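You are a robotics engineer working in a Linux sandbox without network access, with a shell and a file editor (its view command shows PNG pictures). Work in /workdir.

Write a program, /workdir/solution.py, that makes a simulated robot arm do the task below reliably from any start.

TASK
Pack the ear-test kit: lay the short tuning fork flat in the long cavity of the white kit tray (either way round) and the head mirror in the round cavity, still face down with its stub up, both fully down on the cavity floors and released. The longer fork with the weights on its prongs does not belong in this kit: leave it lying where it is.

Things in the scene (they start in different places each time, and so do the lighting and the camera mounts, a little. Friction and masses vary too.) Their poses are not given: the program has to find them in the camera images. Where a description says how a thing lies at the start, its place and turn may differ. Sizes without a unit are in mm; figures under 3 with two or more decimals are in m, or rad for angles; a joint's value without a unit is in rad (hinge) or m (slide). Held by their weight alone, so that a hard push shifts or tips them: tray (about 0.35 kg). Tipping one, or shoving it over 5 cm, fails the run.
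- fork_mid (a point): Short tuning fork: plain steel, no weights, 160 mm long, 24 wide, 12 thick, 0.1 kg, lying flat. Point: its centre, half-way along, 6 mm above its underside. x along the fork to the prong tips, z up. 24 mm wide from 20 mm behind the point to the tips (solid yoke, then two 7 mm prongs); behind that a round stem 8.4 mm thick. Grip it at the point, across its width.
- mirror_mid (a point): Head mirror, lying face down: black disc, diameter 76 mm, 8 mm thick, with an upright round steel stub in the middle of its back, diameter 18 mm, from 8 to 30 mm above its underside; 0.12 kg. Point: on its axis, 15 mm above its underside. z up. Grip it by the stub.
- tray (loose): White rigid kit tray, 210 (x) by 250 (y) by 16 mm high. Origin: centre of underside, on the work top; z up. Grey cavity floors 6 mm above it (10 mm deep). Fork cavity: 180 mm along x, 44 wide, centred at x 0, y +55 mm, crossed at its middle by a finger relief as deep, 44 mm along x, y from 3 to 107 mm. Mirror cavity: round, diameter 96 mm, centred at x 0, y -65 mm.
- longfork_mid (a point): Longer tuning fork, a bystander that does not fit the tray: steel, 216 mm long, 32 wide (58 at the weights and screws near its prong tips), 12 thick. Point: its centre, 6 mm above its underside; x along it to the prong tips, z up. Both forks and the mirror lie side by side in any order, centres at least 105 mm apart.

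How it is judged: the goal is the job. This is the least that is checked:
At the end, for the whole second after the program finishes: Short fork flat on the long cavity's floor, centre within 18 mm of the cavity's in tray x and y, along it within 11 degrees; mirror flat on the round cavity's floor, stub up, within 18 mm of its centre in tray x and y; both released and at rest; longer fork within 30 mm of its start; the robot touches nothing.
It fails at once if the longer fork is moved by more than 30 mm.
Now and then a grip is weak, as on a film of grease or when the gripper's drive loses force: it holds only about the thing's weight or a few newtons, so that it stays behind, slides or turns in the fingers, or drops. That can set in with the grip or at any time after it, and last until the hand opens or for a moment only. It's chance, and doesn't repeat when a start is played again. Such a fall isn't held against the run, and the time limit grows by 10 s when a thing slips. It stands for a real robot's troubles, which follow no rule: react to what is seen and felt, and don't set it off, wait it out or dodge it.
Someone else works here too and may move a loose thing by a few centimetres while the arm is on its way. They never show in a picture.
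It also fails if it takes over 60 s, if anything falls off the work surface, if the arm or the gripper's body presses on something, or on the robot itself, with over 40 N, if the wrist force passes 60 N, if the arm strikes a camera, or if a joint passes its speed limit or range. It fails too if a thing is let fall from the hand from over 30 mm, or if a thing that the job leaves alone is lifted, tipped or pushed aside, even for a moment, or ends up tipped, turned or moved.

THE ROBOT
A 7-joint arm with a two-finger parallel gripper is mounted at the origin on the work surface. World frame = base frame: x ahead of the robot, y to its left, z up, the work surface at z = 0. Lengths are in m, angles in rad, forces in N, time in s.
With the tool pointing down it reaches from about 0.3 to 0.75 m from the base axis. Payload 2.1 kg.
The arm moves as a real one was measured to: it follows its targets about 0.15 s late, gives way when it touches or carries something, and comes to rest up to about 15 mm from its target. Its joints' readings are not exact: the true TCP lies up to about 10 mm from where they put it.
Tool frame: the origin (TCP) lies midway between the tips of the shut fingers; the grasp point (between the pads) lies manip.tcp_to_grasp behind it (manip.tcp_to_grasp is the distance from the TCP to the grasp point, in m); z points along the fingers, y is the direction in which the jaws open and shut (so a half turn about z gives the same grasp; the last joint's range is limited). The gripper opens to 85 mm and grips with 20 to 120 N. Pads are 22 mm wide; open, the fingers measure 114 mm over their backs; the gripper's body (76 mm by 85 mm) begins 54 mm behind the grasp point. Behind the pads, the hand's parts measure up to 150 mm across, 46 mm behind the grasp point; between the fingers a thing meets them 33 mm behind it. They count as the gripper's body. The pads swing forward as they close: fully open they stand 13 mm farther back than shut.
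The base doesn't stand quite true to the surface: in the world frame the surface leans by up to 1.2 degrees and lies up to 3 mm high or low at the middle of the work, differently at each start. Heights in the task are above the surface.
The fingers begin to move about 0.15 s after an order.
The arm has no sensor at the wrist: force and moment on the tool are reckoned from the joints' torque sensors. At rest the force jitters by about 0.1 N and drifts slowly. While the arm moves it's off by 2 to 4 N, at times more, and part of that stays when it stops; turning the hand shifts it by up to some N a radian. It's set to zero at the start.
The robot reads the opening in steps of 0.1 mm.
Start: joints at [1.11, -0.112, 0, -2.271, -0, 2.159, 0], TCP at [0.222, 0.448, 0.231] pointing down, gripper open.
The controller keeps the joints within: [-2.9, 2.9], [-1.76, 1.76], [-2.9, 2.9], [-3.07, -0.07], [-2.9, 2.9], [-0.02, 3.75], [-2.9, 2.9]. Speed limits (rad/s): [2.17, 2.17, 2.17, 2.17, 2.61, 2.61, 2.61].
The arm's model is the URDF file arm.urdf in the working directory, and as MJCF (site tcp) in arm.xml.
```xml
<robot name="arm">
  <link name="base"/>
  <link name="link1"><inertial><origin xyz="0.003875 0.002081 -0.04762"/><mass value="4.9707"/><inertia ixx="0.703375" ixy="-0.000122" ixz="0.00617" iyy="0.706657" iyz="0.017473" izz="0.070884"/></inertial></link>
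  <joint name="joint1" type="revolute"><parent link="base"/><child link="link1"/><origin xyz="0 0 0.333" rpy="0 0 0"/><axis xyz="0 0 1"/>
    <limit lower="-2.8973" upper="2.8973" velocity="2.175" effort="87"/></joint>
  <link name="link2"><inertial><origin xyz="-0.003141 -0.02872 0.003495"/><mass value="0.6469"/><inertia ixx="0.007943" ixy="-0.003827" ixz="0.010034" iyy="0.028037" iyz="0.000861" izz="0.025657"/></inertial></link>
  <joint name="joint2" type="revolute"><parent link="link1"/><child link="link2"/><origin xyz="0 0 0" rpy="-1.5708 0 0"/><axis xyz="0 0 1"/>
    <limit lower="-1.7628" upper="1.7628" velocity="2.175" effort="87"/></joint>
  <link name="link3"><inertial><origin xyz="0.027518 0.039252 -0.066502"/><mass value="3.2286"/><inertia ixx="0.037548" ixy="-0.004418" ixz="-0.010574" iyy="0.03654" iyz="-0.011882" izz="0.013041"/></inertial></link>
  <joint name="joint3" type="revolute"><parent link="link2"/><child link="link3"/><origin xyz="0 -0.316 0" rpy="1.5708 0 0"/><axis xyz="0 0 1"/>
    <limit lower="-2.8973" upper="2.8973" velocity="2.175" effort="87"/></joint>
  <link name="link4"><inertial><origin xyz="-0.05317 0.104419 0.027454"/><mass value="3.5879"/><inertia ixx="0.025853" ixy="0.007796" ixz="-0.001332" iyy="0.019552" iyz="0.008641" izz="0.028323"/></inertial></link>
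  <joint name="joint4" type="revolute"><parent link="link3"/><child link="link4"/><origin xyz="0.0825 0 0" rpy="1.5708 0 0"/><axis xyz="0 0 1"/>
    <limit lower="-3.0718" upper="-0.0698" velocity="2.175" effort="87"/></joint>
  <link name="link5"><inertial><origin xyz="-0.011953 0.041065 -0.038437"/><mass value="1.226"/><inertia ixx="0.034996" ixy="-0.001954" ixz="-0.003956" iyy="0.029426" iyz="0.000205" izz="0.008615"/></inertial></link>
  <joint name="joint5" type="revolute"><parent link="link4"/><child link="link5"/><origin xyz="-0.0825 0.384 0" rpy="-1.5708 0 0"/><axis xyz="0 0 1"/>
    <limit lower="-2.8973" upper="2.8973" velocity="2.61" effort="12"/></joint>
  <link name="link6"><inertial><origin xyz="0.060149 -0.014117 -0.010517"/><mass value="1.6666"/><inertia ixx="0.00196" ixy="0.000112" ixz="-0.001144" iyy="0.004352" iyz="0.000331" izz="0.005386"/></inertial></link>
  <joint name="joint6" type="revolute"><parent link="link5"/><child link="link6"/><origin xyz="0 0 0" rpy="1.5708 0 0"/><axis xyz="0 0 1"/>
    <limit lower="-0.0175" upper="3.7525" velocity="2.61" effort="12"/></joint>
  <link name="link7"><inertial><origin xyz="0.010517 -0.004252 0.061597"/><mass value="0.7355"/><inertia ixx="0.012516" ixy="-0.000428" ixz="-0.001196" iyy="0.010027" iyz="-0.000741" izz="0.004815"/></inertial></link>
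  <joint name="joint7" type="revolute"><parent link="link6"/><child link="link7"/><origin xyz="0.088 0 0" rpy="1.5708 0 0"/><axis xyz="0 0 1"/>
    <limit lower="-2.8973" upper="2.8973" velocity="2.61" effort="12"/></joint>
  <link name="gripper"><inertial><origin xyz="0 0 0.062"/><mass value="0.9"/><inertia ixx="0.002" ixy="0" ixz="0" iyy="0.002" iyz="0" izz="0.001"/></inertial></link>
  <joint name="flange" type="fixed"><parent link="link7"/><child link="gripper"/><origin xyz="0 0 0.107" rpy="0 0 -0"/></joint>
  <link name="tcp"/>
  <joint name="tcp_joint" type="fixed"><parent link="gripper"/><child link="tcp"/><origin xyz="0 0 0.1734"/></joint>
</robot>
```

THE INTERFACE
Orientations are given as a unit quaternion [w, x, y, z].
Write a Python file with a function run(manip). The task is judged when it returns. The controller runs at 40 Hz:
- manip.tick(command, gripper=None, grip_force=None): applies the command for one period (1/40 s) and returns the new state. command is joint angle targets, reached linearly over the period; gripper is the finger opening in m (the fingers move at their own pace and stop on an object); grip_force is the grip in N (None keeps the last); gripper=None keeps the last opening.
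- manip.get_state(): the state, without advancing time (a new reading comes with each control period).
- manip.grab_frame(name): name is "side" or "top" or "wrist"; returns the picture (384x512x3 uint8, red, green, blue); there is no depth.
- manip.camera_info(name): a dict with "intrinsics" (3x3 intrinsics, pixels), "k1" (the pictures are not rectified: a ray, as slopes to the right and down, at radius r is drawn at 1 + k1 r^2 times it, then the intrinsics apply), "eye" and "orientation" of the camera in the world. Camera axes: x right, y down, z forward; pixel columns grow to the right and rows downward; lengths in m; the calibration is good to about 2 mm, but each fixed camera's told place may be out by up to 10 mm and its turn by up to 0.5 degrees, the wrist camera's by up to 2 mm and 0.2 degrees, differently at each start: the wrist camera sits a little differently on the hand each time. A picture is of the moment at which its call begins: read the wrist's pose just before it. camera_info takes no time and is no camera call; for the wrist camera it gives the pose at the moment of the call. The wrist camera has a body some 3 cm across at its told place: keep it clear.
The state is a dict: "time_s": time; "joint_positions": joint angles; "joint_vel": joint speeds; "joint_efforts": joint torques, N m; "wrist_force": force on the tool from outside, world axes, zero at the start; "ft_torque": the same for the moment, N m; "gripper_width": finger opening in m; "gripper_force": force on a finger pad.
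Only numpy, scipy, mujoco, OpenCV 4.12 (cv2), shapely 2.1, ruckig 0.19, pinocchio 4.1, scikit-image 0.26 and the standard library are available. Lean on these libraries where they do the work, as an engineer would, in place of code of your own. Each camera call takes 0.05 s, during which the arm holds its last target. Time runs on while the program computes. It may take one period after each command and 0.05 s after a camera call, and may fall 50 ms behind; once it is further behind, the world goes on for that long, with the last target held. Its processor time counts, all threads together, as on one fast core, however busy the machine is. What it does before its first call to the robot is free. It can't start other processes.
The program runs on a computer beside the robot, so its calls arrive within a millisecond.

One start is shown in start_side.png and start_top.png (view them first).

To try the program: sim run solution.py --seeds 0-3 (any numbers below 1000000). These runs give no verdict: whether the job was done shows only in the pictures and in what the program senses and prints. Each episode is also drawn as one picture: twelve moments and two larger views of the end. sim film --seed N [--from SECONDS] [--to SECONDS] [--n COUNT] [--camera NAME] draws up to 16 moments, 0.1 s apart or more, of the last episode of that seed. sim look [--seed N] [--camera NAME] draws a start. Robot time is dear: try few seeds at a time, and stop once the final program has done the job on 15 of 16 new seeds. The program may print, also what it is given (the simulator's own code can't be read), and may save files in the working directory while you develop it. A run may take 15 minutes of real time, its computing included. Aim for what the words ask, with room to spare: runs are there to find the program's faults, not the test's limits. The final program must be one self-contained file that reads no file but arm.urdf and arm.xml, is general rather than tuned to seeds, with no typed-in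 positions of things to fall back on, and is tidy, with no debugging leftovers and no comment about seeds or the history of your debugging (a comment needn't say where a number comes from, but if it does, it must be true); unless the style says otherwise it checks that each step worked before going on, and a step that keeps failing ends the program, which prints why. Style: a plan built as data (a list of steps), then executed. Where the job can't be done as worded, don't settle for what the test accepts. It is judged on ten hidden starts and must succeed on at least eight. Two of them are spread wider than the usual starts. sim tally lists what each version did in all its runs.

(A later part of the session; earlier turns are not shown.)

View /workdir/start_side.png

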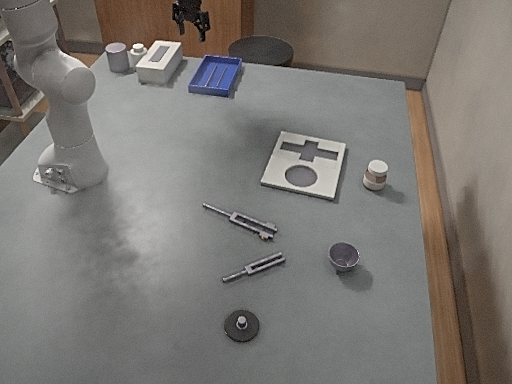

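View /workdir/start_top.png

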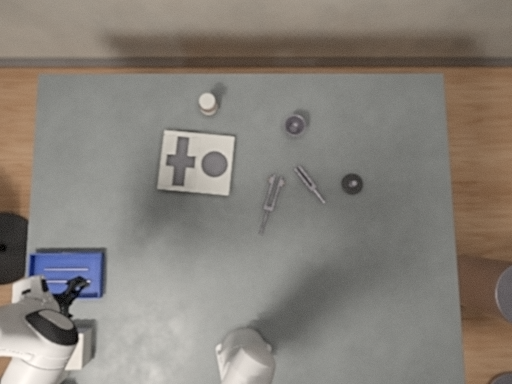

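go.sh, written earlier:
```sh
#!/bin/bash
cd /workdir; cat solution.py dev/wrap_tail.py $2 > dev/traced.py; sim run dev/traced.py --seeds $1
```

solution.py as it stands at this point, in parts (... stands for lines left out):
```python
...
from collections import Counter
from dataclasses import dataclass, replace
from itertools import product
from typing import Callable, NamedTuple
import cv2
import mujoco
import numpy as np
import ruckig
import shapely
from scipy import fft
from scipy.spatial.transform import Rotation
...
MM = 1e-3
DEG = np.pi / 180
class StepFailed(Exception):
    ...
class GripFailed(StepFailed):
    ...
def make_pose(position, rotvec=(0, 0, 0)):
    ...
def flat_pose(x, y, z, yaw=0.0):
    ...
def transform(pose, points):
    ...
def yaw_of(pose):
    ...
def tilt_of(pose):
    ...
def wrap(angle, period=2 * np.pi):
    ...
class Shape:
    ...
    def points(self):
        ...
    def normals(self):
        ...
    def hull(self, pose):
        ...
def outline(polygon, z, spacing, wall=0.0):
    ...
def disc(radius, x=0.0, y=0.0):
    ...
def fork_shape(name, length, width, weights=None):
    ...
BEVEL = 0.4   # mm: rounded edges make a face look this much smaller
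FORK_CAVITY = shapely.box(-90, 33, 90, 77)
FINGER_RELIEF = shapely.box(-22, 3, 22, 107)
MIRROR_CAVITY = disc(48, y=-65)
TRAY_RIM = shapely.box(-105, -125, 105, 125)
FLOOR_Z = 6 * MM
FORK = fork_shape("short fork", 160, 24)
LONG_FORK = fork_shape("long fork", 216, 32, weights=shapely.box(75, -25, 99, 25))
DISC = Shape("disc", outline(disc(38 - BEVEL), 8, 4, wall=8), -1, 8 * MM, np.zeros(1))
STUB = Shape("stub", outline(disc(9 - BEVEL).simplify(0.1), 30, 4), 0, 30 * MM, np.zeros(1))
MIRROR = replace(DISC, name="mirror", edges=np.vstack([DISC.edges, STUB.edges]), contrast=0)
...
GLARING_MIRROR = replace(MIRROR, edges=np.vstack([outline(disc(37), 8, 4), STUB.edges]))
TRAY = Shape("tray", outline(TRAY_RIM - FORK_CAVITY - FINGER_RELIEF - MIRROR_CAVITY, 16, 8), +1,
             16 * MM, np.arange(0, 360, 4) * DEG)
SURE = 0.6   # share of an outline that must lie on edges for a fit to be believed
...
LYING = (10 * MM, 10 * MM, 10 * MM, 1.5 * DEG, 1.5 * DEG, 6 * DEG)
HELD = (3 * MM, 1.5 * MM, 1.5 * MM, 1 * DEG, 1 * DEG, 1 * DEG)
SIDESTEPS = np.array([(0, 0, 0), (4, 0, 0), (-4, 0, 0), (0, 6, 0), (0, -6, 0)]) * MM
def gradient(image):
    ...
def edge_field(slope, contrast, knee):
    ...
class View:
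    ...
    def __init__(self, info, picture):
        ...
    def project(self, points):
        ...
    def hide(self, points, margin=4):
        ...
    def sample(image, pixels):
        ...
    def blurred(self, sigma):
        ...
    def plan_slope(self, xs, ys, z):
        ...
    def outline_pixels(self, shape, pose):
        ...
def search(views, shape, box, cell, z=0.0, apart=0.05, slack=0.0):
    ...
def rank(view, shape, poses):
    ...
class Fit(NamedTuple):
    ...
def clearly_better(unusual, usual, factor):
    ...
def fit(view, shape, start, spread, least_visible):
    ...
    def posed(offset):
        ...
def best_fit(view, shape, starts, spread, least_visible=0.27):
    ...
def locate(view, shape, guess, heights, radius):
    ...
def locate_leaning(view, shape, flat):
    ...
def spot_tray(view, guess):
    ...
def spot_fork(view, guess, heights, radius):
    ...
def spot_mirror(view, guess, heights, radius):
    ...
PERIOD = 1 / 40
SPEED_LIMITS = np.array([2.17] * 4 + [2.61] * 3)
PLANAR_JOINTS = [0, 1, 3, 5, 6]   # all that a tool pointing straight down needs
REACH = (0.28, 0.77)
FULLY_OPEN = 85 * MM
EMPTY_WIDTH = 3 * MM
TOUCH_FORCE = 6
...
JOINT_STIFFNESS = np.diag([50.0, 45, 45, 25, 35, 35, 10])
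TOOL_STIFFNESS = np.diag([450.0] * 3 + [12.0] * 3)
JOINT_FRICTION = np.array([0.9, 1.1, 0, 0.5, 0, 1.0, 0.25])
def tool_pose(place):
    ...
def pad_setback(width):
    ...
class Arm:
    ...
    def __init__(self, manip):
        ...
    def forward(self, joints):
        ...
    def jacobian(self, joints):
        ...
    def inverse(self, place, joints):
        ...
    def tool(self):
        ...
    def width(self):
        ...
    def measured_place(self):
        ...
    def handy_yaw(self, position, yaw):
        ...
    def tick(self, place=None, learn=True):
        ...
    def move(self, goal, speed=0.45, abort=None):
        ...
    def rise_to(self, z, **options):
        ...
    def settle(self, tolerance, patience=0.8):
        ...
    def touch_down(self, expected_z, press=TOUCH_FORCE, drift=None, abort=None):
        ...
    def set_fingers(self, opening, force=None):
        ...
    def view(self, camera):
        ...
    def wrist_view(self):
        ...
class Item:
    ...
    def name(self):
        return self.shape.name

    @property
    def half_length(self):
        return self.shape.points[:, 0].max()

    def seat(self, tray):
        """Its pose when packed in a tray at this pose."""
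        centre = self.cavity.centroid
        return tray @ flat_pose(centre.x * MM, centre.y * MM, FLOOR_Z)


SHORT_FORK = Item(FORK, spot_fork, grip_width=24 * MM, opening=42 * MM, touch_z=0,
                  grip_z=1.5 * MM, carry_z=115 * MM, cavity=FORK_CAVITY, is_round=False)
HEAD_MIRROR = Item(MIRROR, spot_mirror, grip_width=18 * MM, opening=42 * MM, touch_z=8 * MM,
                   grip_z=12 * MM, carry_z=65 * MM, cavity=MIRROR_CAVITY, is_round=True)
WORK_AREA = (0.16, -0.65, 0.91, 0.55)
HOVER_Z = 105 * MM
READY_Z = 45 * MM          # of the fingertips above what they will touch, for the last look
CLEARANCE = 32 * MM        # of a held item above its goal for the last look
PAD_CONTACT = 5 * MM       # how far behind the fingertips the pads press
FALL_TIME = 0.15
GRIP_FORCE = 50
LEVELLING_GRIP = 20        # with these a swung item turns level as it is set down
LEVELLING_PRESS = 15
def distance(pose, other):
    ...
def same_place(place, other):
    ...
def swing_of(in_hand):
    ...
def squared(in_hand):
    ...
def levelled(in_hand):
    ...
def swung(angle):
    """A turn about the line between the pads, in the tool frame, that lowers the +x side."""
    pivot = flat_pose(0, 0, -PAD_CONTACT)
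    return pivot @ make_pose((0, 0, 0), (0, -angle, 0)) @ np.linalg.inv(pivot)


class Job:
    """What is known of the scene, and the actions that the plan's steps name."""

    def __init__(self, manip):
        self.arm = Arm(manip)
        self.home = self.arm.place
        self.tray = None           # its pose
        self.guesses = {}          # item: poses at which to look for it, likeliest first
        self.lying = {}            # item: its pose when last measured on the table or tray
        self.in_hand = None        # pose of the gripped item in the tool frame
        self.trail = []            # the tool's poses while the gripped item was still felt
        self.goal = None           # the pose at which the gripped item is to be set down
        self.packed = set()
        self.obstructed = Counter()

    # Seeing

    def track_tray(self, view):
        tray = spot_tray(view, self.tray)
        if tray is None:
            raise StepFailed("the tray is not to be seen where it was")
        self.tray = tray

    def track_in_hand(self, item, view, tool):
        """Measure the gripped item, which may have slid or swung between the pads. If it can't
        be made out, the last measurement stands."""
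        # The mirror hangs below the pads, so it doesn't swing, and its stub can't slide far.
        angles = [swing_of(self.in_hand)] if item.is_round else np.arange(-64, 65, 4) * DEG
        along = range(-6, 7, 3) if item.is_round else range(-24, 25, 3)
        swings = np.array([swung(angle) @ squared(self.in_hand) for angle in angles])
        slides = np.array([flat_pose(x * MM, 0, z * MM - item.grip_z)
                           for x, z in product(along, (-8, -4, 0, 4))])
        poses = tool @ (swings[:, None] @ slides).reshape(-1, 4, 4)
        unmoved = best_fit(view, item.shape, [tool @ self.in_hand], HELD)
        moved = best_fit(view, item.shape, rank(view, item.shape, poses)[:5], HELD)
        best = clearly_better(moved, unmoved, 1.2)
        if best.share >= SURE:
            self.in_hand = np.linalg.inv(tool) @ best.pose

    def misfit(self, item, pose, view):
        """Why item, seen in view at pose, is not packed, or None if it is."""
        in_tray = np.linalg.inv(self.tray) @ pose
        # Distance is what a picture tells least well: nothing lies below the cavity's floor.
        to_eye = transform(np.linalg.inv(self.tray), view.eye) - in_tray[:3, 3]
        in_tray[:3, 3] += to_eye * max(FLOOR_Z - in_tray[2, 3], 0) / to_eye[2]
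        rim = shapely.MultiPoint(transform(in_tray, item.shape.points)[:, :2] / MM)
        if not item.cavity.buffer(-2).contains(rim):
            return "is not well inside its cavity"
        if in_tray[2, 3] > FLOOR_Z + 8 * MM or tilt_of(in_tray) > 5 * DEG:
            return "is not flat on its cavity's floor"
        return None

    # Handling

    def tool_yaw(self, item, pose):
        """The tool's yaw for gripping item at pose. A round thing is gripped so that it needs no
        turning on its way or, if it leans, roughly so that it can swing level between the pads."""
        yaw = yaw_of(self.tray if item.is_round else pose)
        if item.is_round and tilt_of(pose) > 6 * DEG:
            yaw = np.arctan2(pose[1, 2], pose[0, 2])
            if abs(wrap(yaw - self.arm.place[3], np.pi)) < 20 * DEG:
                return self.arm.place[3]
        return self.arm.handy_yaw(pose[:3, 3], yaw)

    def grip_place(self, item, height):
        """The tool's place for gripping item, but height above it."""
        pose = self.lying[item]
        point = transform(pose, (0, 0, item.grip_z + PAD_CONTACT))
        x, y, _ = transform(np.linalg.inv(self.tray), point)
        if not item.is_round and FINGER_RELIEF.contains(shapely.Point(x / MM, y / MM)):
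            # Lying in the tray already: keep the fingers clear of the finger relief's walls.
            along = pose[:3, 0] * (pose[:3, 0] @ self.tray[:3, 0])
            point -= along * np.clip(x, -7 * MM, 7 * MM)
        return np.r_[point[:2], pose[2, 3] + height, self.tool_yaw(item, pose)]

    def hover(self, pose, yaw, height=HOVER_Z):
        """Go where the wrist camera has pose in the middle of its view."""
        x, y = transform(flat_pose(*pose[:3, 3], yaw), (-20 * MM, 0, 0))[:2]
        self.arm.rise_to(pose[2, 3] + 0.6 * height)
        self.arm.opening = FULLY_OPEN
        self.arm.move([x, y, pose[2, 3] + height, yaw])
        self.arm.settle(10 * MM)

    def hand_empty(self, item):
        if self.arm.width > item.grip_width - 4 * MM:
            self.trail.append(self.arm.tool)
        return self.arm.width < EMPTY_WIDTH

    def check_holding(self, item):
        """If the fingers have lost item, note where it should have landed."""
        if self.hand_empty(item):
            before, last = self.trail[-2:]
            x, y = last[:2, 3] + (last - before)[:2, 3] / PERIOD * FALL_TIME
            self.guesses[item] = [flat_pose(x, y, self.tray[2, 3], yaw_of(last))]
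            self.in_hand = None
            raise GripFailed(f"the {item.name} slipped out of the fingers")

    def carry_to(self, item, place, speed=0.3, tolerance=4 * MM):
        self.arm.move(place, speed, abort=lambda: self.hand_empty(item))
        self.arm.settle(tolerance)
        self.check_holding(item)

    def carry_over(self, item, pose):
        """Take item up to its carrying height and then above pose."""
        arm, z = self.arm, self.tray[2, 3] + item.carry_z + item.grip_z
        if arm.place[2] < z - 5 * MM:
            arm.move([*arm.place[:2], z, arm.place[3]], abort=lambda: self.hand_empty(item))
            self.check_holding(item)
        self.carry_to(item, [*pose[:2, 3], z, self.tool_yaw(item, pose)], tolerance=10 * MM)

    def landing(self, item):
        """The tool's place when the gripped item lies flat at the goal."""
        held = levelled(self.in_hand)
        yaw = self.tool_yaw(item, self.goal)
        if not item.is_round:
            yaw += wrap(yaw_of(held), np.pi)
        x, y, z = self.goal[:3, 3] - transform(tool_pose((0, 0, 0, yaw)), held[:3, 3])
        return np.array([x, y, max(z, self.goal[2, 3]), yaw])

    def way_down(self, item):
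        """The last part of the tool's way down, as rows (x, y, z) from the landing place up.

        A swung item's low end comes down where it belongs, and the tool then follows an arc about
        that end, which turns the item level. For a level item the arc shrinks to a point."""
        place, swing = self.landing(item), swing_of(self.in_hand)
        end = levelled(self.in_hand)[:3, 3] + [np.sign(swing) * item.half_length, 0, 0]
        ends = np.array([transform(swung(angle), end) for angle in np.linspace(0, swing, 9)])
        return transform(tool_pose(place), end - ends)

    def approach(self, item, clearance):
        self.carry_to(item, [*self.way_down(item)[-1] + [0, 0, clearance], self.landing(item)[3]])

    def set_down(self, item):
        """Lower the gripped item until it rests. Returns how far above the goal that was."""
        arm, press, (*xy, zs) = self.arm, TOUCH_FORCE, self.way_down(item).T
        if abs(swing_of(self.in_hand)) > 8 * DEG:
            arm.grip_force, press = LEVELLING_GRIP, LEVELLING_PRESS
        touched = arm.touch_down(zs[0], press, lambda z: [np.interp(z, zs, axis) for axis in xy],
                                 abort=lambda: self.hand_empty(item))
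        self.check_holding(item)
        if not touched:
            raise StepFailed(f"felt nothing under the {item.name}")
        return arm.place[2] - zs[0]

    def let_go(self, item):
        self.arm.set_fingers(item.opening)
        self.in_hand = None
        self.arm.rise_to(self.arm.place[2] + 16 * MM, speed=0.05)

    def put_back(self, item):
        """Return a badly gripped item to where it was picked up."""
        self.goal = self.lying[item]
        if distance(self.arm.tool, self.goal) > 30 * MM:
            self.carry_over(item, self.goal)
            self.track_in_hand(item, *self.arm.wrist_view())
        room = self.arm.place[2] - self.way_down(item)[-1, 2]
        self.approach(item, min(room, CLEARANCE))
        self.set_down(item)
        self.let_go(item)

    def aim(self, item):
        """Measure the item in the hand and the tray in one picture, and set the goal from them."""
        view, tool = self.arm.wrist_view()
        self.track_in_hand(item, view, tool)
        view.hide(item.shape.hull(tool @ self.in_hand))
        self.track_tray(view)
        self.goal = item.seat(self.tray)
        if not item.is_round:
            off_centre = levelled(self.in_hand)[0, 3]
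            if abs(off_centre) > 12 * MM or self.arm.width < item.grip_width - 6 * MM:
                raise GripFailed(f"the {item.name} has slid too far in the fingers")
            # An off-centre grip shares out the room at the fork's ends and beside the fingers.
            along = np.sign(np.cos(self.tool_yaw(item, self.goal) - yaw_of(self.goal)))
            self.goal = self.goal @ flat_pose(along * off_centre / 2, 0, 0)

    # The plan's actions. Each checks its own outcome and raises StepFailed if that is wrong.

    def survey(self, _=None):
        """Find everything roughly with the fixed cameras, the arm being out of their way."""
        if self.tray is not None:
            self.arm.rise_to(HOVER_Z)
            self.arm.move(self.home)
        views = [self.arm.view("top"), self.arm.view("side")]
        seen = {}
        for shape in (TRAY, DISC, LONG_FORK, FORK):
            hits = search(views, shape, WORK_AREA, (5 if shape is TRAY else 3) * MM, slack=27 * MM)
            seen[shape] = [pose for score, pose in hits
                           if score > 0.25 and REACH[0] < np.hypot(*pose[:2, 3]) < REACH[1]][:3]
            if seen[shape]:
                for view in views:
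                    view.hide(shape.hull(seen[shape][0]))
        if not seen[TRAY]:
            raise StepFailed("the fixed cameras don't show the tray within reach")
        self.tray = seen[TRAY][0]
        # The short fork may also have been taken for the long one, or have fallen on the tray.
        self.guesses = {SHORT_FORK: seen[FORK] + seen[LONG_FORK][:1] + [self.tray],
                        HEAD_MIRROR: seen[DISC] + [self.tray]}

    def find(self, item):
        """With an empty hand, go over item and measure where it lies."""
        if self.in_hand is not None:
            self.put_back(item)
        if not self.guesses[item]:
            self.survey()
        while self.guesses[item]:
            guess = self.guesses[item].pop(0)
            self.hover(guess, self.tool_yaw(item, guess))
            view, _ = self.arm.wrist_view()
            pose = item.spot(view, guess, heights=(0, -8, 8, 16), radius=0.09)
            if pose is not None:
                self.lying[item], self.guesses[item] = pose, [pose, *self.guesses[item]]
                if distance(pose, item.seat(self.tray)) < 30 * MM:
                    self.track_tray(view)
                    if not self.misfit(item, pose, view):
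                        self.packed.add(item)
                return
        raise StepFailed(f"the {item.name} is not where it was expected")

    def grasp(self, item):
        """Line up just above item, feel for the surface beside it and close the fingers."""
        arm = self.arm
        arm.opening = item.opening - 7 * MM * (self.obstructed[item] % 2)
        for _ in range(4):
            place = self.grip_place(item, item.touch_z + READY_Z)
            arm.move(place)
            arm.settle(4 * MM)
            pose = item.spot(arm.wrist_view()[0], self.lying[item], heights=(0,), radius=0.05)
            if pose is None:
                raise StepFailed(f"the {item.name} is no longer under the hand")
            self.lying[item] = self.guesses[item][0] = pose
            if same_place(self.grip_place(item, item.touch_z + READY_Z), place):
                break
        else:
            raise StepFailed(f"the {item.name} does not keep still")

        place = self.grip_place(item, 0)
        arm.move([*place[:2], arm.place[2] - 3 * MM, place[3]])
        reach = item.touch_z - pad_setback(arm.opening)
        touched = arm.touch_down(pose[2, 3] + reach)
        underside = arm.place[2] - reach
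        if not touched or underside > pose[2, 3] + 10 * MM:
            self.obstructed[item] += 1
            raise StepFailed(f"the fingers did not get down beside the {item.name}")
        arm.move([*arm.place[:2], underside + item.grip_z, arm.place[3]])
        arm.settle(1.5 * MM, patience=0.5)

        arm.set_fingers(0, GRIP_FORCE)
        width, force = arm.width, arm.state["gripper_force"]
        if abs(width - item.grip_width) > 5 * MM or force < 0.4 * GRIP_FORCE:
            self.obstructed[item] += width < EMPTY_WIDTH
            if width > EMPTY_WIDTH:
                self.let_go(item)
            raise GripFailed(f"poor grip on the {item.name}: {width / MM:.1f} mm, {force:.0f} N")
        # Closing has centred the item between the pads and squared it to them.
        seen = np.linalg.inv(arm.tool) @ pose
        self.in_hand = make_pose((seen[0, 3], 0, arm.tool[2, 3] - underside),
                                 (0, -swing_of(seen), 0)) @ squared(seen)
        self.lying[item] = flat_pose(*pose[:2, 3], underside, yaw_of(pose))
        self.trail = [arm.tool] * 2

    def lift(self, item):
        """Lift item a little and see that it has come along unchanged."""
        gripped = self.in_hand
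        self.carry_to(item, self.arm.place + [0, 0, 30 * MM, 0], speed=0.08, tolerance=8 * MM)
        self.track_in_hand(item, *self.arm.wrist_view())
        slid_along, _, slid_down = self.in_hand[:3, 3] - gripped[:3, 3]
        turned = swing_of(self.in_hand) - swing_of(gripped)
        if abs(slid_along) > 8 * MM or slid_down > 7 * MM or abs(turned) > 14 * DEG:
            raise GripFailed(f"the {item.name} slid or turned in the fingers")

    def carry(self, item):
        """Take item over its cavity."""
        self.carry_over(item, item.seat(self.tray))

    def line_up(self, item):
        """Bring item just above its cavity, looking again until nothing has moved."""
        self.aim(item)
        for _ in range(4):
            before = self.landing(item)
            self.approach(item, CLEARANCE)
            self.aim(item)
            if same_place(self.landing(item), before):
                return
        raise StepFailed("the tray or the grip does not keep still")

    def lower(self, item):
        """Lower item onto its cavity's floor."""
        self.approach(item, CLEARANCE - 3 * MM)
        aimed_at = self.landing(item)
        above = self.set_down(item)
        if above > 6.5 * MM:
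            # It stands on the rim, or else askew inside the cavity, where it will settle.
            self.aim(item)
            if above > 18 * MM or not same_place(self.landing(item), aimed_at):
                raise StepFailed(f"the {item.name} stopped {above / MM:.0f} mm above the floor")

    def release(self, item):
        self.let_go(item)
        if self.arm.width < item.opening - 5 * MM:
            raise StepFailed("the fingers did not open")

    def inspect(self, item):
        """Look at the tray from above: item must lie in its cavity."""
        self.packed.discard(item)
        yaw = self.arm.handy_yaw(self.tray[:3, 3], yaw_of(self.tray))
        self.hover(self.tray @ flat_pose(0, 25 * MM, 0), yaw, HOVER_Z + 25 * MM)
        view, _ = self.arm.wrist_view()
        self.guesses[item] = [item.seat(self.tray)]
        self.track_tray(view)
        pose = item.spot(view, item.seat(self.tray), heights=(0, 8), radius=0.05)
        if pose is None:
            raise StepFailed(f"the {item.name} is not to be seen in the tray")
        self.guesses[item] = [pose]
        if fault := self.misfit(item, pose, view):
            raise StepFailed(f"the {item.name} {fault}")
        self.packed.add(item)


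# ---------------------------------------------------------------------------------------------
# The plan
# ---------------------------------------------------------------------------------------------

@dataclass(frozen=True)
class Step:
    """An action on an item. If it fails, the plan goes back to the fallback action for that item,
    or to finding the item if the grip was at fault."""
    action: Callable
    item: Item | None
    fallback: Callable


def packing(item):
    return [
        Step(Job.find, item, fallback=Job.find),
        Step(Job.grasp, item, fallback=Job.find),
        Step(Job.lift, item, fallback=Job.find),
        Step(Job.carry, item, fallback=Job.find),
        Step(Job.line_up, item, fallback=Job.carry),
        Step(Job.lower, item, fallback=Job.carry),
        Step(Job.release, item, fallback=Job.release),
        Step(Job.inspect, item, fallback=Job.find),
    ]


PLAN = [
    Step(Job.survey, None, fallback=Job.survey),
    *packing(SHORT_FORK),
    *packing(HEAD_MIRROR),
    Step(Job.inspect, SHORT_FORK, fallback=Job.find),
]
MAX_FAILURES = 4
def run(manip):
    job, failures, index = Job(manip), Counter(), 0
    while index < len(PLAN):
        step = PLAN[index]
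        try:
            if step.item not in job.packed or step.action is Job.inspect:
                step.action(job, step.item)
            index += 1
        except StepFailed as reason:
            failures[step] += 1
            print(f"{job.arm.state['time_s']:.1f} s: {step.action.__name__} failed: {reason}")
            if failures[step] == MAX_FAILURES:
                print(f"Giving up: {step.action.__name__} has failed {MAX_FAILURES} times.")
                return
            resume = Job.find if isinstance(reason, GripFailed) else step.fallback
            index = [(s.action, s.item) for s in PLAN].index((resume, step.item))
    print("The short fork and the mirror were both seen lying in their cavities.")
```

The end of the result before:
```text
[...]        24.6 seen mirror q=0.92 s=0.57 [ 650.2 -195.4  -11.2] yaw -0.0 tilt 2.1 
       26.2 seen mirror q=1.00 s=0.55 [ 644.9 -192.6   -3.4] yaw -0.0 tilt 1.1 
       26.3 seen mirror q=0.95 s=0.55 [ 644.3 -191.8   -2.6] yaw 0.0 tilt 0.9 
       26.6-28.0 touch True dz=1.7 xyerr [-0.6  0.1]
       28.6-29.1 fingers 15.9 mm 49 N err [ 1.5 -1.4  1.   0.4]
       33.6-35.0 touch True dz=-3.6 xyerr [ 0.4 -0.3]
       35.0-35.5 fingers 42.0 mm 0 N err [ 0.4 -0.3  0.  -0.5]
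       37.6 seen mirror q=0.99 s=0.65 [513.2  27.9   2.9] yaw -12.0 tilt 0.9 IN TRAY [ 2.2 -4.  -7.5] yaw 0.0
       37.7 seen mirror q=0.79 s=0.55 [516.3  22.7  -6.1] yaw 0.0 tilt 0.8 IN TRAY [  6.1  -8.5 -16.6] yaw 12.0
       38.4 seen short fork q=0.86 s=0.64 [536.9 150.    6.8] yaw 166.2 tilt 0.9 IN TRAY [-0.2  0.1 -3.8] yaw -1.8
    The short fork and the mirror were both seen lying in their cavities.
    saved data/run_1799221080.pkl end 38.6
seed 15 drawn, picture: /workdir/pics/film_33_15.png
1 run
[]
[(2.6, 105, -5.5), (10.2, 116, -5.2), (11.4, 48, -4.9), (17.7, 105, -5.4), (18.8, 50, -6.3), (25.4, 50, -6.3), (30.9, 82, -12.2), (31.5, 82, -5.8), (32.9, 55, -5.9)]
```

```bash
cd /workdir; sed -i 's/MIRROR_AFAR/DISC/' dev/hook_decoy.py; python - <<'E'
s=open('solution.py').read()
def rep(a,b):
    global s
    assert s.count(a)==1,(s.count(a),a)
    s=s.replace(a,b)
rep("if not touched or underside > pose[2, 3] + 10 * MM:","if not touched or underside - pose[2, 3] > 0.8 * (item.height - item.touch_z):")
rep('''    def seat(self, tray):''','''    @property
    def height(self):
        return self.shape.points[:, 2].max()

    def seat(self, tray):''')
open('solution.py','w').write(s)
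E
dev/go.sh 10 dev/hook_decoy.py | grep -v -e held -e 'seen tray'; wc -l solution.py; awk 'length>100{print FILENAME": "FNR}' solution.py
```

```bash
cd /workdir; sed -n 335,735p solution.py
```

```text
seed 10: ran (37.48 s, 3.76 s of it while the program computed)
  peaks (forces smoothed over 0.04 s; joint_speed as a share of its limit): {'wrist_N': 11.06, 'joint_speed': 0.64}
  printed:
    decoy [ 0.76341286 -0.04925244  0.        ]
       3.0 seen short fork q=0.78 s=0.50 [ 505.9 -109.2   22.8] yaw 22.5 tilt 0.3 
       4.6 seen short fork q=0.93 s=0.62 [ 469.5 -273.6    1.8] yaw -126.3 tilt 0.4 
       5.8 seen short fork q=0.95 s=0.62 [ 471.  -271.7   -1.3] yaw -126.4 tilt 1.7 
       6.2-7.4 touch True dz=4.4 xyerr [-1.   0.9]
       8.1-8.5 fingers 22.4 mm 52 N err [ 1.5 -0.8  0.6  0.3]
       14.6-15.7 touch True dz=-0.8 xyerr [-2.3 -0.1]
       15.7-16.1 fingers 42.0 mm 0 N err [-2.3 -0.1  0.   1. ]
       18.6 seen short fork q=0.87 s=0.58 [533.9 199.5  10.6] yaw 169.8 tilt 0.8 IN TRAY [ 0.7 -0.7 -0.6] yaw -1.2
       20.6 seen mirror q=0.66 s=0.35 [777.2 -69.1  29.7] yaw 0.0 tilt 0.2 
       20.7 seen mirror q=0.64 s=0.32 [780.8 -71.3  24. ] yaw 0.0 tilt 0.9 
       20.8 seen mirror q=0.69 s=0.35 [776.8 -69.5  34.1] yaw -0.0 tilt 9.8 
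       22.0 seen mirror q=0.95 s=0.65 [ 625.6 -259.9    6.1] yaw -0.0 tilt 1.3 
       22.1 seen mirror q=0.98 s=0.67 [ 629.3 -261.9   -1.1] yaw -0.0 tilt 1.2 
       23.7 seen mirror q=0.96 s=0.65 [ 625.7 -259.8    4.4] yaw -0.0 tilt 1.3 
       23.8 seen mirror q=1.00 s=0.65 [ 628.2 -260.9   -0.6] yaw -0.0 tilt 1.4 
       24.1-25.5 touch True dz=2.8 xyerr [-0.9  0.1]
       26.1-26.5 fingers 15.9 mm 49 N err [ 1.4 -0.8  1.1  1.1]
       31.3-32.6 touch True dz=-0.7 xyerr [ 0.1 -0.2]
       32.6-33.1 fingers 42.0 mm 0 N err [ 0.1 -0.2  0.   1.6]
       35.2 seen mirror q=0.97 s=0.64 [512.   84.   16.3] yaw 0.0 tilt 0.3 IN TRAY [-2.8  1.6  3.8] yaw 8.9
       35.3 seen mirror q=0.99 s=0.65 [515.4  79.4   7.7] yaw -8.9 tilt 0.3 IN TRAY [ 1.3 -2.4 -4.8] yaw 0.0
       36.0 seen short fork q=0.84 s=0.60 [533.6 199.8  10.7] yaw 170.3 tilt 0.1 IN TRAY [ 0.5 -0.3 -0.4] yaw -0.7
    The short fork and the mirror were both seen lying in their cavities.
    saved data/run_1799221122.pkl end 36.2
seed 10 drawn, picture: /workdir/pics/film_34_10.png
1 run
1026 solution.py
```

```text
    cell, least_visible = (3 * MM, 0.27) if shape is TRAY else (1.5 * MM, 0.7)
    half = np.abs(shape.points[:, :2]).max() + radius
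    box = (*guess[:2, 3] - half, *guess[:2, 3] + half)
    hits = [hit for height in heights
            for hit in search([view], shape, box, cell, guess[2, 3] + height * MM, 4 * cell)]
    starts = [pose for _, pose in sorted(hits, key=lambda hit: -hit[0])[:6]]
    best = best_fit(view, shape, [guess, *starts], LYING, least_visible)
    # Shadows and side walls run parallel to the true edges: try once more to each side.
    starts = [best.pose @ flat_pose(*shift) for shift in SIDESTEPS]
    return best_fit(view, shape, starts, LYING, least_visible)


def locate_leaning(view, shape, flat):
    """The best fit of shape near the pose flat if it leans on an edge of the tray."""
    leans = np.array([make_pose((0, 0, 0), lean * DEG * np.array([np.cos(way), np.sin(way), 0]))
                      for lean, way in product((10, 18), np.arange(0, 360, 30) * DEG)])
    shifts = np.array([flat_pose(*(flat[:3, 3] + np.array(shift) * MM))
                       for shift in product(range(-9, 10, 3), range(-9, 10, 3), (-4, 4))])
    poses = (shifts[:, None] @ leans).reshape(-1, 4, 4)
    return best_fit(view, shape, rank(view, shape, poses)[:6], LYING, least_visible=0.7)


def spot_tray(view, guess):
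    """The pose of the tray near guess, or None if it isn't there."""
    best = locate(view, TRAY, guess, (0, 8, -8), 0.09)
    return best.pose if best.share >= SURE else None


def spot_fork(view, guess, heights, radius):
    """The pose of the short fork near guess; None if it isn't there or it is the long one."""
    best = locate(view, FORK, guess, heights, radius)
    if best.share < SURE:
        return None
    below = flat_pose(*best.pose[:2, 3], guess[2, 3], yaw_of(best.pose))
    rival = locate(view, LONG_FORK, below, heights[:2], 0.03)
    return best.pose if rival.strength < 0.95 * best.strength else None


def spot_mirror(view, guess, heights, radius):
    """The pose of the mirror near guess; None if it isn't there. Only the stub tells it apart
    from other round things."""
    best = clearly_better(locate(view, GLARING_MIRROR, guess, heights, radius),
                          locate(view, MIRROR, guess, heights, radius), 1.05)
    if best.share < 0.85:
        best = clearly_better(locate_leaning(view, MIRROR, best.pose), best, 1.15)
    stub = fit(view, STUB, best.pose, np.array(HELD) / 3, least_visible=0.7)
    return best.pose if min(best.share, stub.share) >= SURE else None


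# ---------------------------------------------------------------------------------------------
# The arm
# ---------------------------------------------------------------------------------------------

PERIOD = 1 / 40
SPEED_LIMITS = np.array([2.17] * 4 + [2.61] * 3)
PLANAR_JOINTS = [0, 1, 3, 5, 6]   # all that a tool pointing straight down needs
REACH = (0.28, 0.77)
FULLY_OPEN = 85 * MM
EMPTY_WIDTH = 3 * MM
TOUCH_FORCE = 6
# Roughly how the arm's own controller and joints behave.
JOINT_STIFFNESS = np.diag([50.0, 45, 45, 25, 35, 35, 10])
TOOL_STIFFNESS = np.diag([450.0] * 3 + [12.0] * 3)
JOINT_FRICTION = np.array([0.9, 1.1, 0, 0.5, 0, 1.0, 0.25])


def tool_pose(place):
    """The pose of the tool pointing down at place (x, y, z, yaw)."""
    return flat_pose(*place) @ np.diag([1.0, -1, -1, 1])


def pad_setback(width):
    """How far the fingertips stand behind the TCP at this opening."""
    return 13 * MM * (width / FULLY_OPEN) ** 3


class Arm:
    """Moves the tool, pointing down, between places (x, y, z, yaw) and takes the pictures."""

    def __init__(self, manip):
        self.model = mujoco.MjModel.from_xml_path("arm.xml")
        self.data = mujoco.MjData(self.model)
        self.manip = manip
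        self.state = manip.get_state()
        self.joints = np.array(self.state["joint_positions"])
        self.joints[[2, 4]] = 0
        self.lagged, self.expected = self.joints.copy(), self.joints.copy()
        self.trim, self.heading = np.zeros(7), np.zeros(7)
        self.place = self.measured_place()
        self.opening, self.grip_force = FULLY_OPEN, None

    def forward(self, joints):
        self.data.qpos[:] = joints
        mujoco.mj_kinematics(self.model, self.data)
        pose = np.eye(4)
        pose[:3, :3], pose[:3, 3] = self.data.site_xmat[0].reshape(3, 3), self.data.site_xpos[0]
        return pose

    def jacobian(self, joints):
        jacobian = np.zeros((6, 7))
        self.forward(joints)
        mujoco.mj_comPos(self.model, self.data)
        mujoco.mj_jacSite(self.model, self.data, jacobian[:3], jacobian[3:], 0)
        return jacobian

    def inverse(self, place, joints):
        goal, joints = tool_pose(place), joints.copy()
        for _ in range(20):
            pose = self.forward(joints)
            error = np.r_[goal[:3, 3] - pose[:3, 3],
                          Rotation.from_matrix(goal[:3, :3] @ pose[:3, :3].T).as_rotvec()]
            if np.abs(error).max() < 3e-5:
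                if np.all(np.clip(joints, *(self.model.jnt_range + [0.06, -0.06]).T) == joints):
                    return joints
                break
            step = np.linalg.lstsq(self.jacobian(joints)[:, PLANAR_JOINTS], error)[0]
            joints[PLANAR_JOINTS] += np.clip(step, -0.3, 0.3)
        raise StepFailed(f"{np.round(place, 3)} is out of the arm's reach")

    @property
    def tool(self):
        return self.forward(self.state["joint_positions"])

    @property
    def width(self):
        return self.state["gripper_width"]

    def measured_place(self):
        tool = self.tool
        azimuth = np.arctan2(tool[1, 3], tool[0, 3])
        return np.r_[tool[:3, 3], azimuth + wrap(yaw_of(tool) - azimuth)]

    def handy_yaw(self, position, yaw):
        """Of yaw and its half turn, the nearer one, unless that twists the wrist far round."""
        azimuth = np.arctan2(position[1], position[0])
        nearer = self.place[3] + wrap(yaw - self.place[3], np.pi)
        return nearer if abs(nearer - azimuth) < 100 * DEG else azimuth + wrap(yaw - azimuth, np.pi)

    def tick(self, place=None, learn=True):
        """One control period. The targets lead the joints by enough to overcome their friction.
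        What error remains, against an arm that is merely late, is trimmed out with low gains:
        the delay makes high ones oscillate."""
        if place is not None:
            joints = self.inverse(place, self.joints)
            self.heading = np.clip(self.heading + (joints - self.joints) / 3e-4, -1, 1)
            self.joints, self.place = joints, np.array(place)
        jacobian = self.jacobian(self.joints)
        lead = np.linalg.solve(jacobian.T @ TOOL_STIFFNESS @ jacobian + JOINT_STIFFNESS,
                               JOINT_FRICTION * self.heading)
        error = self.expected - self.state["joint_positions"]
        self.lagged += 0.27 * (self.joints - self.lagged)
        advance = 0.27 * (self.lagged - self.expected)
        self.expected += advance
        if learn:
            calm = 1 / (1 + (np.abs(advance).max() / PERIOD / 0.3) ** 2)
            self.trim = np.clip(self.trim + 2.2 * PERIOD * calm * np.clip(error, -0.02, 0.02),
                                -0.05, 0.05)
        self.state = self.manip.tick(self.joints + lead + 0.45 * error + self.trim,
                                     gripper=self.opening, grip_force=self.grip_force)

    def move(self, goal, speed=0.45, abort=None):
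        """Go to goal in a straight line, braking early if abort() says so."""
        start, way = self.place, np.asarray(goal) - self.place
        path = [self.joints]
        for share in np.arange(1, 9) / 8:
            path.append(self.inverse(start + share * way, path[-1]))
        joint_time = (8 * np.abs(np.diff(path, axis=0)) / SPEED_LIMITS).max()
        length = np.linalg.norm(way[:3]) + 1e-4
        planner, now, soon = (ruckig.Ruckig(1, PERIOD), ruckig.InputParameter(1),
                              ruckig.OutputParameter(1))
        now.target_position = [1.0]
        now.max_velocity = [1 / max(length / speed, joint_time / 0.65)]
        # Going down is gentler, as the arm overshoots when it brakes hard.
        now.max_acceleration = [1 / max(length / 1.3, joint_time / 2, -way[2] / 0.55)]
        now.max_jerk = [8 * now.max_acceleration[0]]
        running = True
        while running:
            if abort and abort():
                now.control_interface = ruckig.ControlInterface.Velocity
            running = planner.update(now, soon) == ruckig.Result.Working
            soon.pass_to_input(now)
            self.tick(start + min(soon.new_position[0], 1) * way)

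    def rise_to(self, z, **options):
        if self.place[2] < z:
            self.move([*self.place[:2], z, self.place[3]], **options)

    def settle(self, tolerance, patience=0.8):
        """Wait until the tool is at its place and nearly still."""
        for _ in range(round(patience / PERIOD)):
            miss = (self.measured_place() - self.place) * [1, 1, 1, 0.1]
            if np.abs(miss).max() < tolerance and np.abs(self.state["joint_vel"]).max() < 0.06:
                return
            self.tick()

    def touch_down(self, expected_z, press=TOUCH_FORCE, drift=None, abort=None):
        """Go down until something stops the tool with the force press, slowest around expected_z.

        drift(z) gives x and y on the way. Returns whether it touched.
        """
        place, speed, lowest_z = self.place.copy(), 0.0, expected_z - 16 * MM
        unloaded = self.state["wrist_force"][2]
        heights = [self.tool[2, 3]]
        touched, waited = False, 0.0
        while not touched and waited < 0.3 and not (abort and abort()):
            speed = min(speed + 0.4 * PERIOD, np.clip(2.5 * (place[2] - expected_z), 0.022, 0.065))
            place[2] = max(place[2] - speed * PERIOD, lowest_z)
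            waited += PERIOD * (place[2] == lowest_z)
            if drift:
                place[:2] = drift(place[2])
            self.tick(place)
            heights.append(self.tool[2, 3])
            force = self.state["wrist_force"][2] - unloaded
            stalled = heights[-2] - heights[-1] < 0.3 * speed * PERIOD
            touched = force > press + 10 or (force > press and stalled)
        place[2] = heights[-1]
        self.joints, self.place = self.inverse(place, self.joints), place
        self.lagged, self.expected = self.joints.copy(), self.joints.copy()
        return touched

    def set_fingers(self, opening, force=None):
        """Order the fingers and wait until they have stopped."""
        self.opening, self.grip_force = opening, force
        widths = []
        while len(widths) < 12 or (np.ptp(widths[-4:]) > 0.25 * MM and len(widths) < 80):
            self.tick(learn=False)
            widths.append(self.width)

    def view(self, camera):
        return View(self.manip.camera_info(camera), self.manip.grab_frame(camera))

    def wrist_view(self):
        """The wrist camera's view without the fingers, and the tool's pose when it was taken."""
        self.state = self.manip.get_state()
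        tool, view = self.tool, self.view("wrist")
        gap, tip = self.width / 2, -pad_setback(self.width)
        pad = [(-12 * MM, 12 * MM), (gap, gap + 16 * MM), (tip - 45 * MM, tip)]
        links = [(-20 * MM, 20 * MM), (gap - 2 * MM, 80 * MM), (-90 * MM, tip - 38 * MM)]
        for box, side in product((pad, links), (1, -1)):
            view.hide(transform(tool, np.array(list(product(*box))) * [1, side, 1]))
        return view, tool


# ---------------------------------------------------------------------------------------------
# The job
# ---------------------------------------------------------------------------------------------

@dataclass(eq=False)
class Item:
    """A thing to pack. Heights are above its underside."""
    shape: Shape
    spot: Callable
    grip_width: float
    opening: float         # of the fingers, coming down around it and letting it go
    touch_z: float         # what the open fingertips meet: the table, or the mirror's disc
    grip_z: float          # of the fingertips when gripping
    carry_z: float         # above the table; the fork clears everything even if it swings down
    cavity: shapely.Geometry
    is_round: bool

    @property
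    def name(self):
        return self.shape.name

    @property
    def half_length(self):
        return self.shape.points[:, 0].max()

    @property
    def height(self):
        return self.shape.points[:, 2].max()

    def seat(self, tray):
        """Its pose when packed in a tray at this pose."""
        centre = self.cavity.centroid
        return tray @ flat_pose(centre.x * MM, centre.y * MM, FLOOR_Z)


SHORT_FORK = Item(FORK, spot_fork, grip_width=24 * MM, opening=42 * MM, touch_z=0,
                  grip_z=1.5 * MM, carry_z=115 * MM, cavity=FORK_CAVITY, is_round=False)
HEAD_MIRROR = Item(MIRROR, spot_mirror, grip_width=18 * MM, opening=42 * MM, touch_z=8 * MM,
                   grip_z=12 * MM, carry_z=65 * MM, cavity=MIRROR_CAVITY, is_round=True)

WORK_AREA = (0.16, -0.65, 0.91, 0.55)
HOVER_Z = 105 * MM
READY_Z = 45 * MM          # of the fingertips above what they will touch, for the last look
CLEARANCE = 32 * MM        # of a held item above its goal for the last look
PAD_CONTACT = 5 * MM       # how far behind the fingertips the pads press
FALL_TIME = 0.15
GRIP_FORCE = 50
LEVELLING_GRIP = 20        # with these a swung item turns level as it is set down
LEVELLING_PRESS = 15


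def distance(pose, other):
    return np.linalg.norm(pose[:2, 3] - other[:2, 3])


def same_place(place, other):
    return np.all(np.abs(place - other) < [4 * MM, 4 * MM, 8 * MM, 3 * DEG])


def swing_of(in_hand):
    """How far a thing at this pose in the tool frame is from level; positive if it dips to +x."""
    return np.arctan2(in_hand[0, 2], -in_hand[2, 2])


def squared(in_hand):
    """A level pose at the TCP along the tool's x, the same way round as in_hand."""
    return tool_pose((0, 0, 0, 0 if in_hand[0, 0] > 0 else np.pi))


def levelled(in_hand):
    return swung(-swing_of(in_hand)) @ in_hand


def swung(angle):
    """A turn about the line between the pads, in the tool frame, that lowers the +x side."""
    pivot = flat_pose(0, 0, -PAD_CONTACT)
    return pivot @ make_pose((0, 0, 0), (0, -angle, 0)) @ np.linalg.inv(pivot)


class Job:
    """What is known of the scene, and the actions that the plan's steps name."""

    def __init__(self, manip):
        self.arm = Arm(manip)
        self.home = self.arm.place
        self.tray = None           # its pose
        self.guesses = {}          # item: poses at which to look for it, likeliest first
        self.lying = {}            # item: its pose when last measured on the table or tray
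        self.in_hand = None        # pose of the gripped item in the tool frame
        self.trail = []            # the tool's poses while the gripped item was still felt
        self.goal = None           # the pose at which the gripped item is to be set down
        self.packed = set()
        self.obstructed = Counter()

    # Seeing

    def track_tray(self, view):
        tray = spot_tray(view, self.tray)
        if tray is None:
            raise StepFailed("the tray is not to be seen where it was")
        self.tray = tray

    def track_in_hand(self, item, view, tool):
        """Measure the gripped item, which may have slid or swung between the pads. If it can't
        be made out, the last measurement stands."""
        # The mirror hangs below the pads, so it doesn't swing, and its stub can't slide far.
        angles = [swing_of(self.in_hand)] if item.is_round else np.arange(-64, 65, 4) * DEG
        along = range(-6, 7, 3) if item.is_round else range(-24, 25, 3)
        swings = np.array([swung(angle) @ squared(self.in_hand) for angle in angles])
        slides = np.array([flat_pose(x * MM, 0, z * MM - item.grip_z)
                           for x, z in product(along, (-8, -4, 0, 4))])
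        poses = tool @ (swings[:, None] @ slides).reshape(-1, 4, 4)
        unmoved = best_fit(view, item.shape, [tool @ self.in_hand], HELD)
        moved = best_fit(view, item.shape, rank(view, item.shape, poses)[:5], HELD)
        best = clearly_better(moved, unmoved, 1.2)
        if best.share >= SURE:
            self.in_hand = np.linalg.inv(tool) @ best.pose

    def misfit(self, item, pose, view):
        """Why item, seen in view at pose, is not packed, or None if it is."""
        in_tray = np.linalg.inv(self.tray) @ pose
        # Distance is what a picture tells least well: nothing lies below the cavity's floor.
        to_eye = transform(np.linalg.inv(self.tray), view.eye) - in_tray[:3, 3]
        in_tray[:3, 3] += to_eye * max(FLOOR_Z - in_tray[2, 3], 0) / to_eye[2]
        rim = shapely.MultiPoint(transform(in_tray, item.shape.points)[:, :2] / MM)
        if not item.cavity.buffer(-2).contains(rim):
            return "is not well inside its cavity"
        if in_tray[2, 3] > FLOOR_Z + 8 * MM or tilt_of(in_tray) > 5 * DEG:
            return "is not flat on its cavity's floor"
        return None

    # Handling

    def tool_yaw(self, item, pose):
        """The tool's yaw for gripping item at pose. A round thing is gripped so that it needs no
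        turning on its way or, if it leans, roughly so that it can swing level between the pads."""
        yaw = yaw_of(self.tray if item.is_round else pose)
        if item.is_round and tilt_of(pose) > 6 * DEG:
            yaw = np.arctan2(pose[1, 2], pose[0, 2])
            if abs(wrap(yaw - self.arm.place[3], np.pi)) < 20 * DEG:
                return self.arm.place[3]
        return self.arm.handy_yaw(pose[:3, 3], yaw)

    def grip_place(self, item, height):
        """The tool's place for gripping item, but height above it."""
        pose = self.lying[item]
        point = transform(pose, (0, 0, item.grip_z + PAD_CONTACT))
        x, y, _ = transform(np.linalg.inv(self.tray), point)
        if not item.is_round and FINGER_RELIEF.contains(shapely.Point(x / MM, y / MM)):
            # Lying in the tray already: keep the fingers clear of the finger relief's walls.
            along = pose[:3, 0] * (pose[:3, 0] @ self.tray[:3, 0])
            point -= along * np.clip(x, -7 * MM, 7 * MM)
        return np.r_[point[:2], pose[2, 3] + height, self.tool_yaw(item, pose)]

    def hover(self, pose, yaw, height=HOVER_Z):
        """Go where the wrist camera has pose in the middle of its view."""
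        x, y = transform(flat_pose(*pose[:3, 3], yaw), (-20 * MM, 0, 0))[:2]
        self.arm.rise_to(pose[2, 3] + 0.6 * height)
```

```bash
cd /workdir; python - <<'E'
s=open('solution.py').read()
def rep(a,b):
    global s
    assert s.count(a)==1,(s.count(a),a)
    s=s.replace(a,b)
rep('''        x, y = transform(flat_pose(*pose[:3, 3], yaw), (-20 * MM, 0, 0))[:2]
''','''        xy = transform(flat_pose(*pose[:3, 3], yaw), (-20 * MM, 0, 0))[:2]
        xy *= np.clip(np.hypot(*xy), *REACH) / np.hypot(*xy)
''')
rep('self.arm.move([x, y, pose[2, 3] + height, yaw])','self.arm.move([*xy, pose[2, 3] + height, yaw])')
rep('REACH = (0.28, 0.77)','REACH = (0.30, 0.77)')
rep('REACH[0] < np.hypot(*pose[:2, 3]) < REACH[1]][:3]','REACH[0] - 0.02 < np.hypot(*pose[:2, 3]) < REACH[1]][:3]')
rep('''                           if score > 0.25 and REACH''','''                           if score > 0.25
                           and REACH''')
rep('[0.06, -0.06]','[0.035, -0.035]')
rep('''    or to finding the item if the grip was at fault."""''','''    or to finding the item if the grip was at fault. Steps for a packed item are skipped."""''')
rep('''    fallback: Callable
''','''    fallback: Callable
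    even_if_packed: bool = False
''')
rep('Step(Job.inspect, SHORT_FORK, fallback=Job.find),','Step(Job.inspect, SHORT_FORK, fallback=Job.find, even_if_packed=True),')
rep('step.item not in job.packed or step.action is Job.inspect','step.item not in job.packed or step.even_if_packed')
rep('''            raise StepFailed(f"the {item.name} {fault}")
        self.packed.add(item)
''','''            raise StepFailed(f"the {item.name} {fault}")
        self.packed.add(item)
        print(f"{self.arm.state['time_s']:.1f} s: the {item.name} lies "
              f"{distance(pose, item.seat(self.tray)) / MM:.0f} mm from the centre of its cavity")
''')
open('solution.py','w').write(s)
E
awk 'length>100{print FILENAME": "FNR}' solution.py; md5sum solution.py; sim run solution.py --seeds 100-103
```

```text
8e373f9cd96522be4cb81ef22661867c  solution.py
seed 100: ran (31.57 s, 2.82 s of it while the program computed)
  peaks (forces smoothed over 0.04 s; joint_speed as a share of its limit): {'wrist_N': 10.74, 'joint_speed': 0.57}
  printed:
    15.7 s: the short fork lies 1 mm from the centre of its cavity
    29.3 s: the mirror lies 2 mm from the centre of its cavity
    29.8 s: the short fork lies 1 mm from the centre of its cavity
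    The short fork and the mirror were both seen lying in their cavities.
seed 101: ran (33.76 s, 2.93 s of it while the program computed)
  peaks (forces smoothed over 0.04 s; joint_speed as a share of its limit): {'wrist_N': 10.64, 'joint_speed': 0.55}
  printed:
    16.9 s: the short fork lies 0 mm from the centre of its cavity
    31.3 s: the mirror lies 4 mm from the centre of its cavity
    32.0 s: the short fork lies 0 mm from the centre of its cavity
    The short fork and the mirror were both seen lying in their cavities.
seed 102: ran (32.37 s, 2.95 s of it while the program computed)
  peaks (forces smoothed over 0.04 s; joint_speed as a share of its limit): {'wrist_N': 10.91, 'joint_speed': 0.5}; upsets: ['fork was moved 26 mm at 2.2 s']
  printed:
    16.0 s: the short fork lies 0 mm from the centre of its cavity
    30.0 s: the mirror lies 4 mm from the centre of its cavity
    30.6 s: the short fork lies 1 mm from the centre of its cavity
    The short fork and the mirror were both seen lying in their cavities.
seed 103: ran (32.71 s, 2.91 s of it while the program computed)
  peaks (forces smoothed over 0.04 s; joint_speed as a share of its limit): {'wrist_N': 8.94, 'joint_speed': 0.46}; upsets: ['fork was moved 18 mm at 2.0 s']
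  printed:
    16.1 s: the short fork lies 1 mm from the centre of its cavity
    30.3 s: the mirror lies 4 mm from the centre of its cavity
    31.0 s: the short fork lies 1 mm from the centre of its cavity
    The short fork and the mirror were both seen lying in their cavities.
seed 100 drawn, picture: /workdir/pics/film_38_100.png
seed 101 drawn, picture: /workdir/pics/film_38_101.png
seed 102 drawn, picture: /workdir/pics/film_38_102.png
seed 103 drawn, picture: /workdir/pics/film_38_103.png
4 run
```

View /workdir/pics/film_38_101.png

```bash
cd /workdir; sim run solution.py --seeds 104-109 | grep -v -e printed: -e drawn
```

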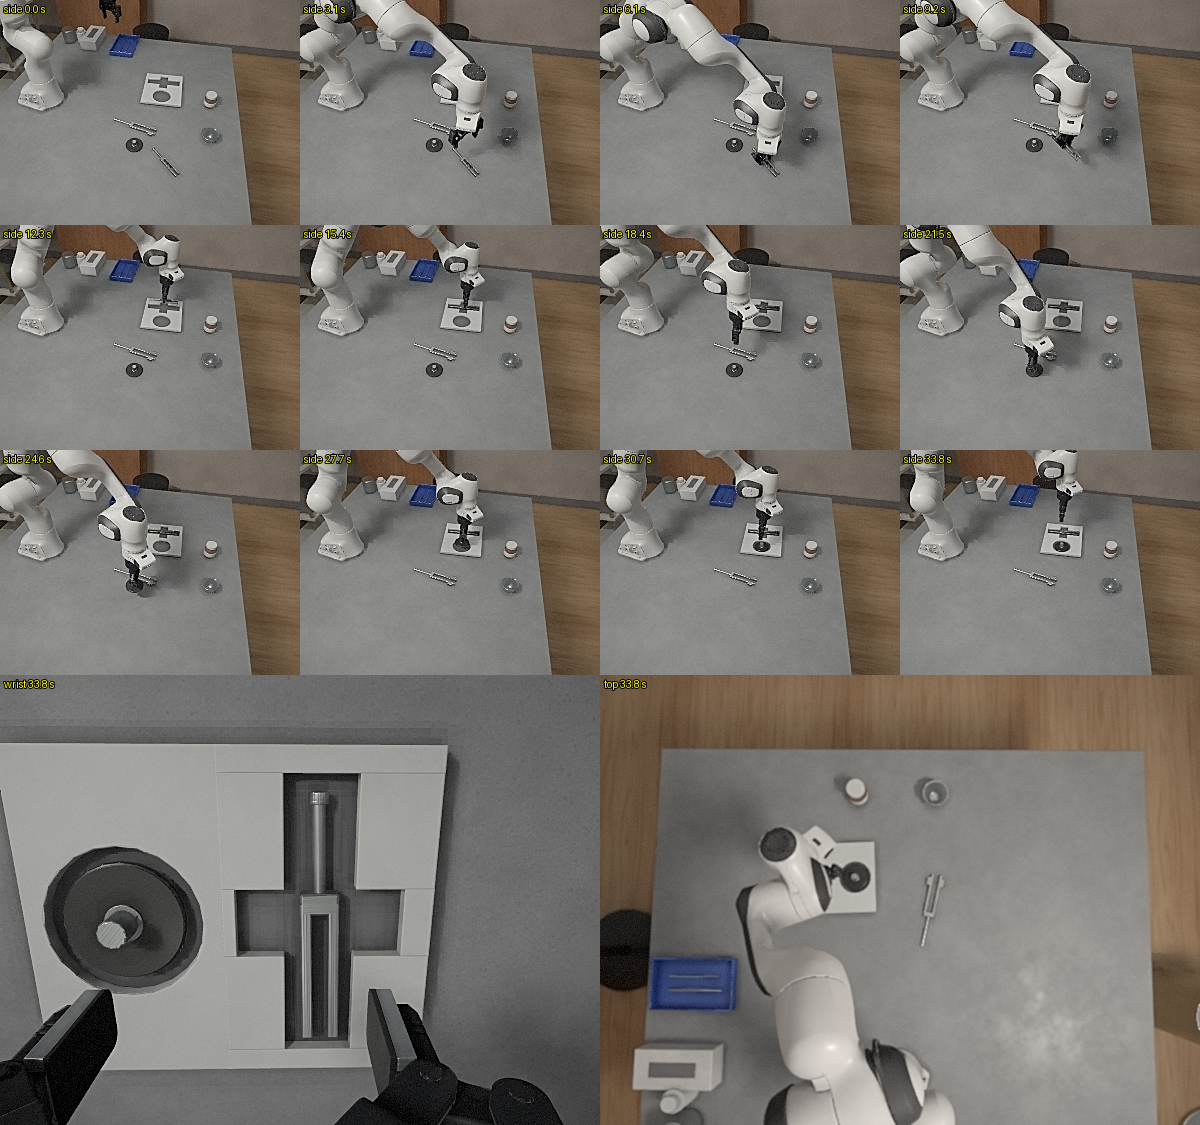

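```text
seed 104: ran (60.72 s, 12.62 s of it while the program computed)
  peaks (forces smoothed over 0.04 s; joint_speed as a share of its limit): {'wrist_N': 3.38, 'joint_speed': 0.48}
    8.9 s: grasp failed: the short fork does not keep still
    15.2 s: find failed: the short fork is not where it was expected
    25.7 s: grasp failed: the short fork does not keep still
    31.9 s: find failed: the short fork is not where it was expected
    42.5 s: grasp failed: the short fork does not keep still
    48.8 s: find failed: the short fork is not where it was expected
    59.2 s: grasp failed: the short fork does not keep still
    Giving up: grasp has failed 4 times.
seed 105: ran (33.67 s, 2.9 s of it while the program computed)
  peaks (forces smoothed over 0.04 s; joint_speed as a share of its limit): {'wrist_N': 8.94, 'joint_speed': 0.55}; upsets: ['fork was moved 29 mm at 2.4 s']
    16.6 s: the short fork lies 0 mm from the centre of its cavity
    31.3 s: the mirror lies 3 mm from the centre of its cavity
    31.9 s: the short fork lies 0 mm from the centre of its cavity
    The short fork and the mirror were both seen lying in their cavities.
seed 106: ran (32.41 s, 3.01 s of it while the program computed)
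  peaks (forces smoothed over 0.04 s; joint_speed as a share of its limit): {'wrist_N': 12.35, 'joint_speed': 0.62}
    15.3 s: the short fork lies 1 mm from the centre of its cavity
    30.0 s: the mirror lies 1 mm from the centre of its cavity
    30.7 s: the short fork lies 1 mm from the centre of its cavity
    The short fork and the mirror were both seen lying in their cavities.
seed 107: ran (34.01 s, 2.98 s of it while the program computed)
  peaks (forces smoothed over 0.04 s; joint_speed as a share of its limit): {'wrist_N': 12.46, 'joint_speed': 0.54}
    16.2 s: the short fork lies 2 mm from the centre of its cavity
    31.6 s: the mirror lies 4 mm from the centre of its cavity
    32.3 s: the short fork lies 2 mm from the centre of its cavity
    The short fork and the mirror were both seen lying in their cavities.
seed 108: ran (31.71 s, 2.98 s of it while the program computed)
  peaks (forces smoothed over 0.04 s; joint_speed as a share of its limit): {'wrist_N': 10.03, 'joint_speed': 0.49}; upsets: ['fork was moved 27 mm at 2.0 s']
    15.5 s: the short fork lies 1 mm from the centre of its cavity
    29.3 s: the mirror lies 2 mm from the centre of its cavity
    30.0 s: the short fork lies 1 mm from the centre of its cavity
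    The short fork and the mirror were both seen lying in their cavities.
seed 109: ran (31.97 s, 2.79 s of it while the program computed)
  peaks (forces smoothed over 0.04 s; joint_speed as a share of its limit): {'wrist_N': 10.54, 'joint_speed': 0.54}
    15.1 s: the short fork lies 1 mm from the centre of its cavity
    29.6 s: the mirror lies 3 mm from the centre of its cavity
    30.2 s: the short fork lies 1 mm from the centre of its cavity
    The short fork and the mirror were both seen lying in their cavities.
6 run
```

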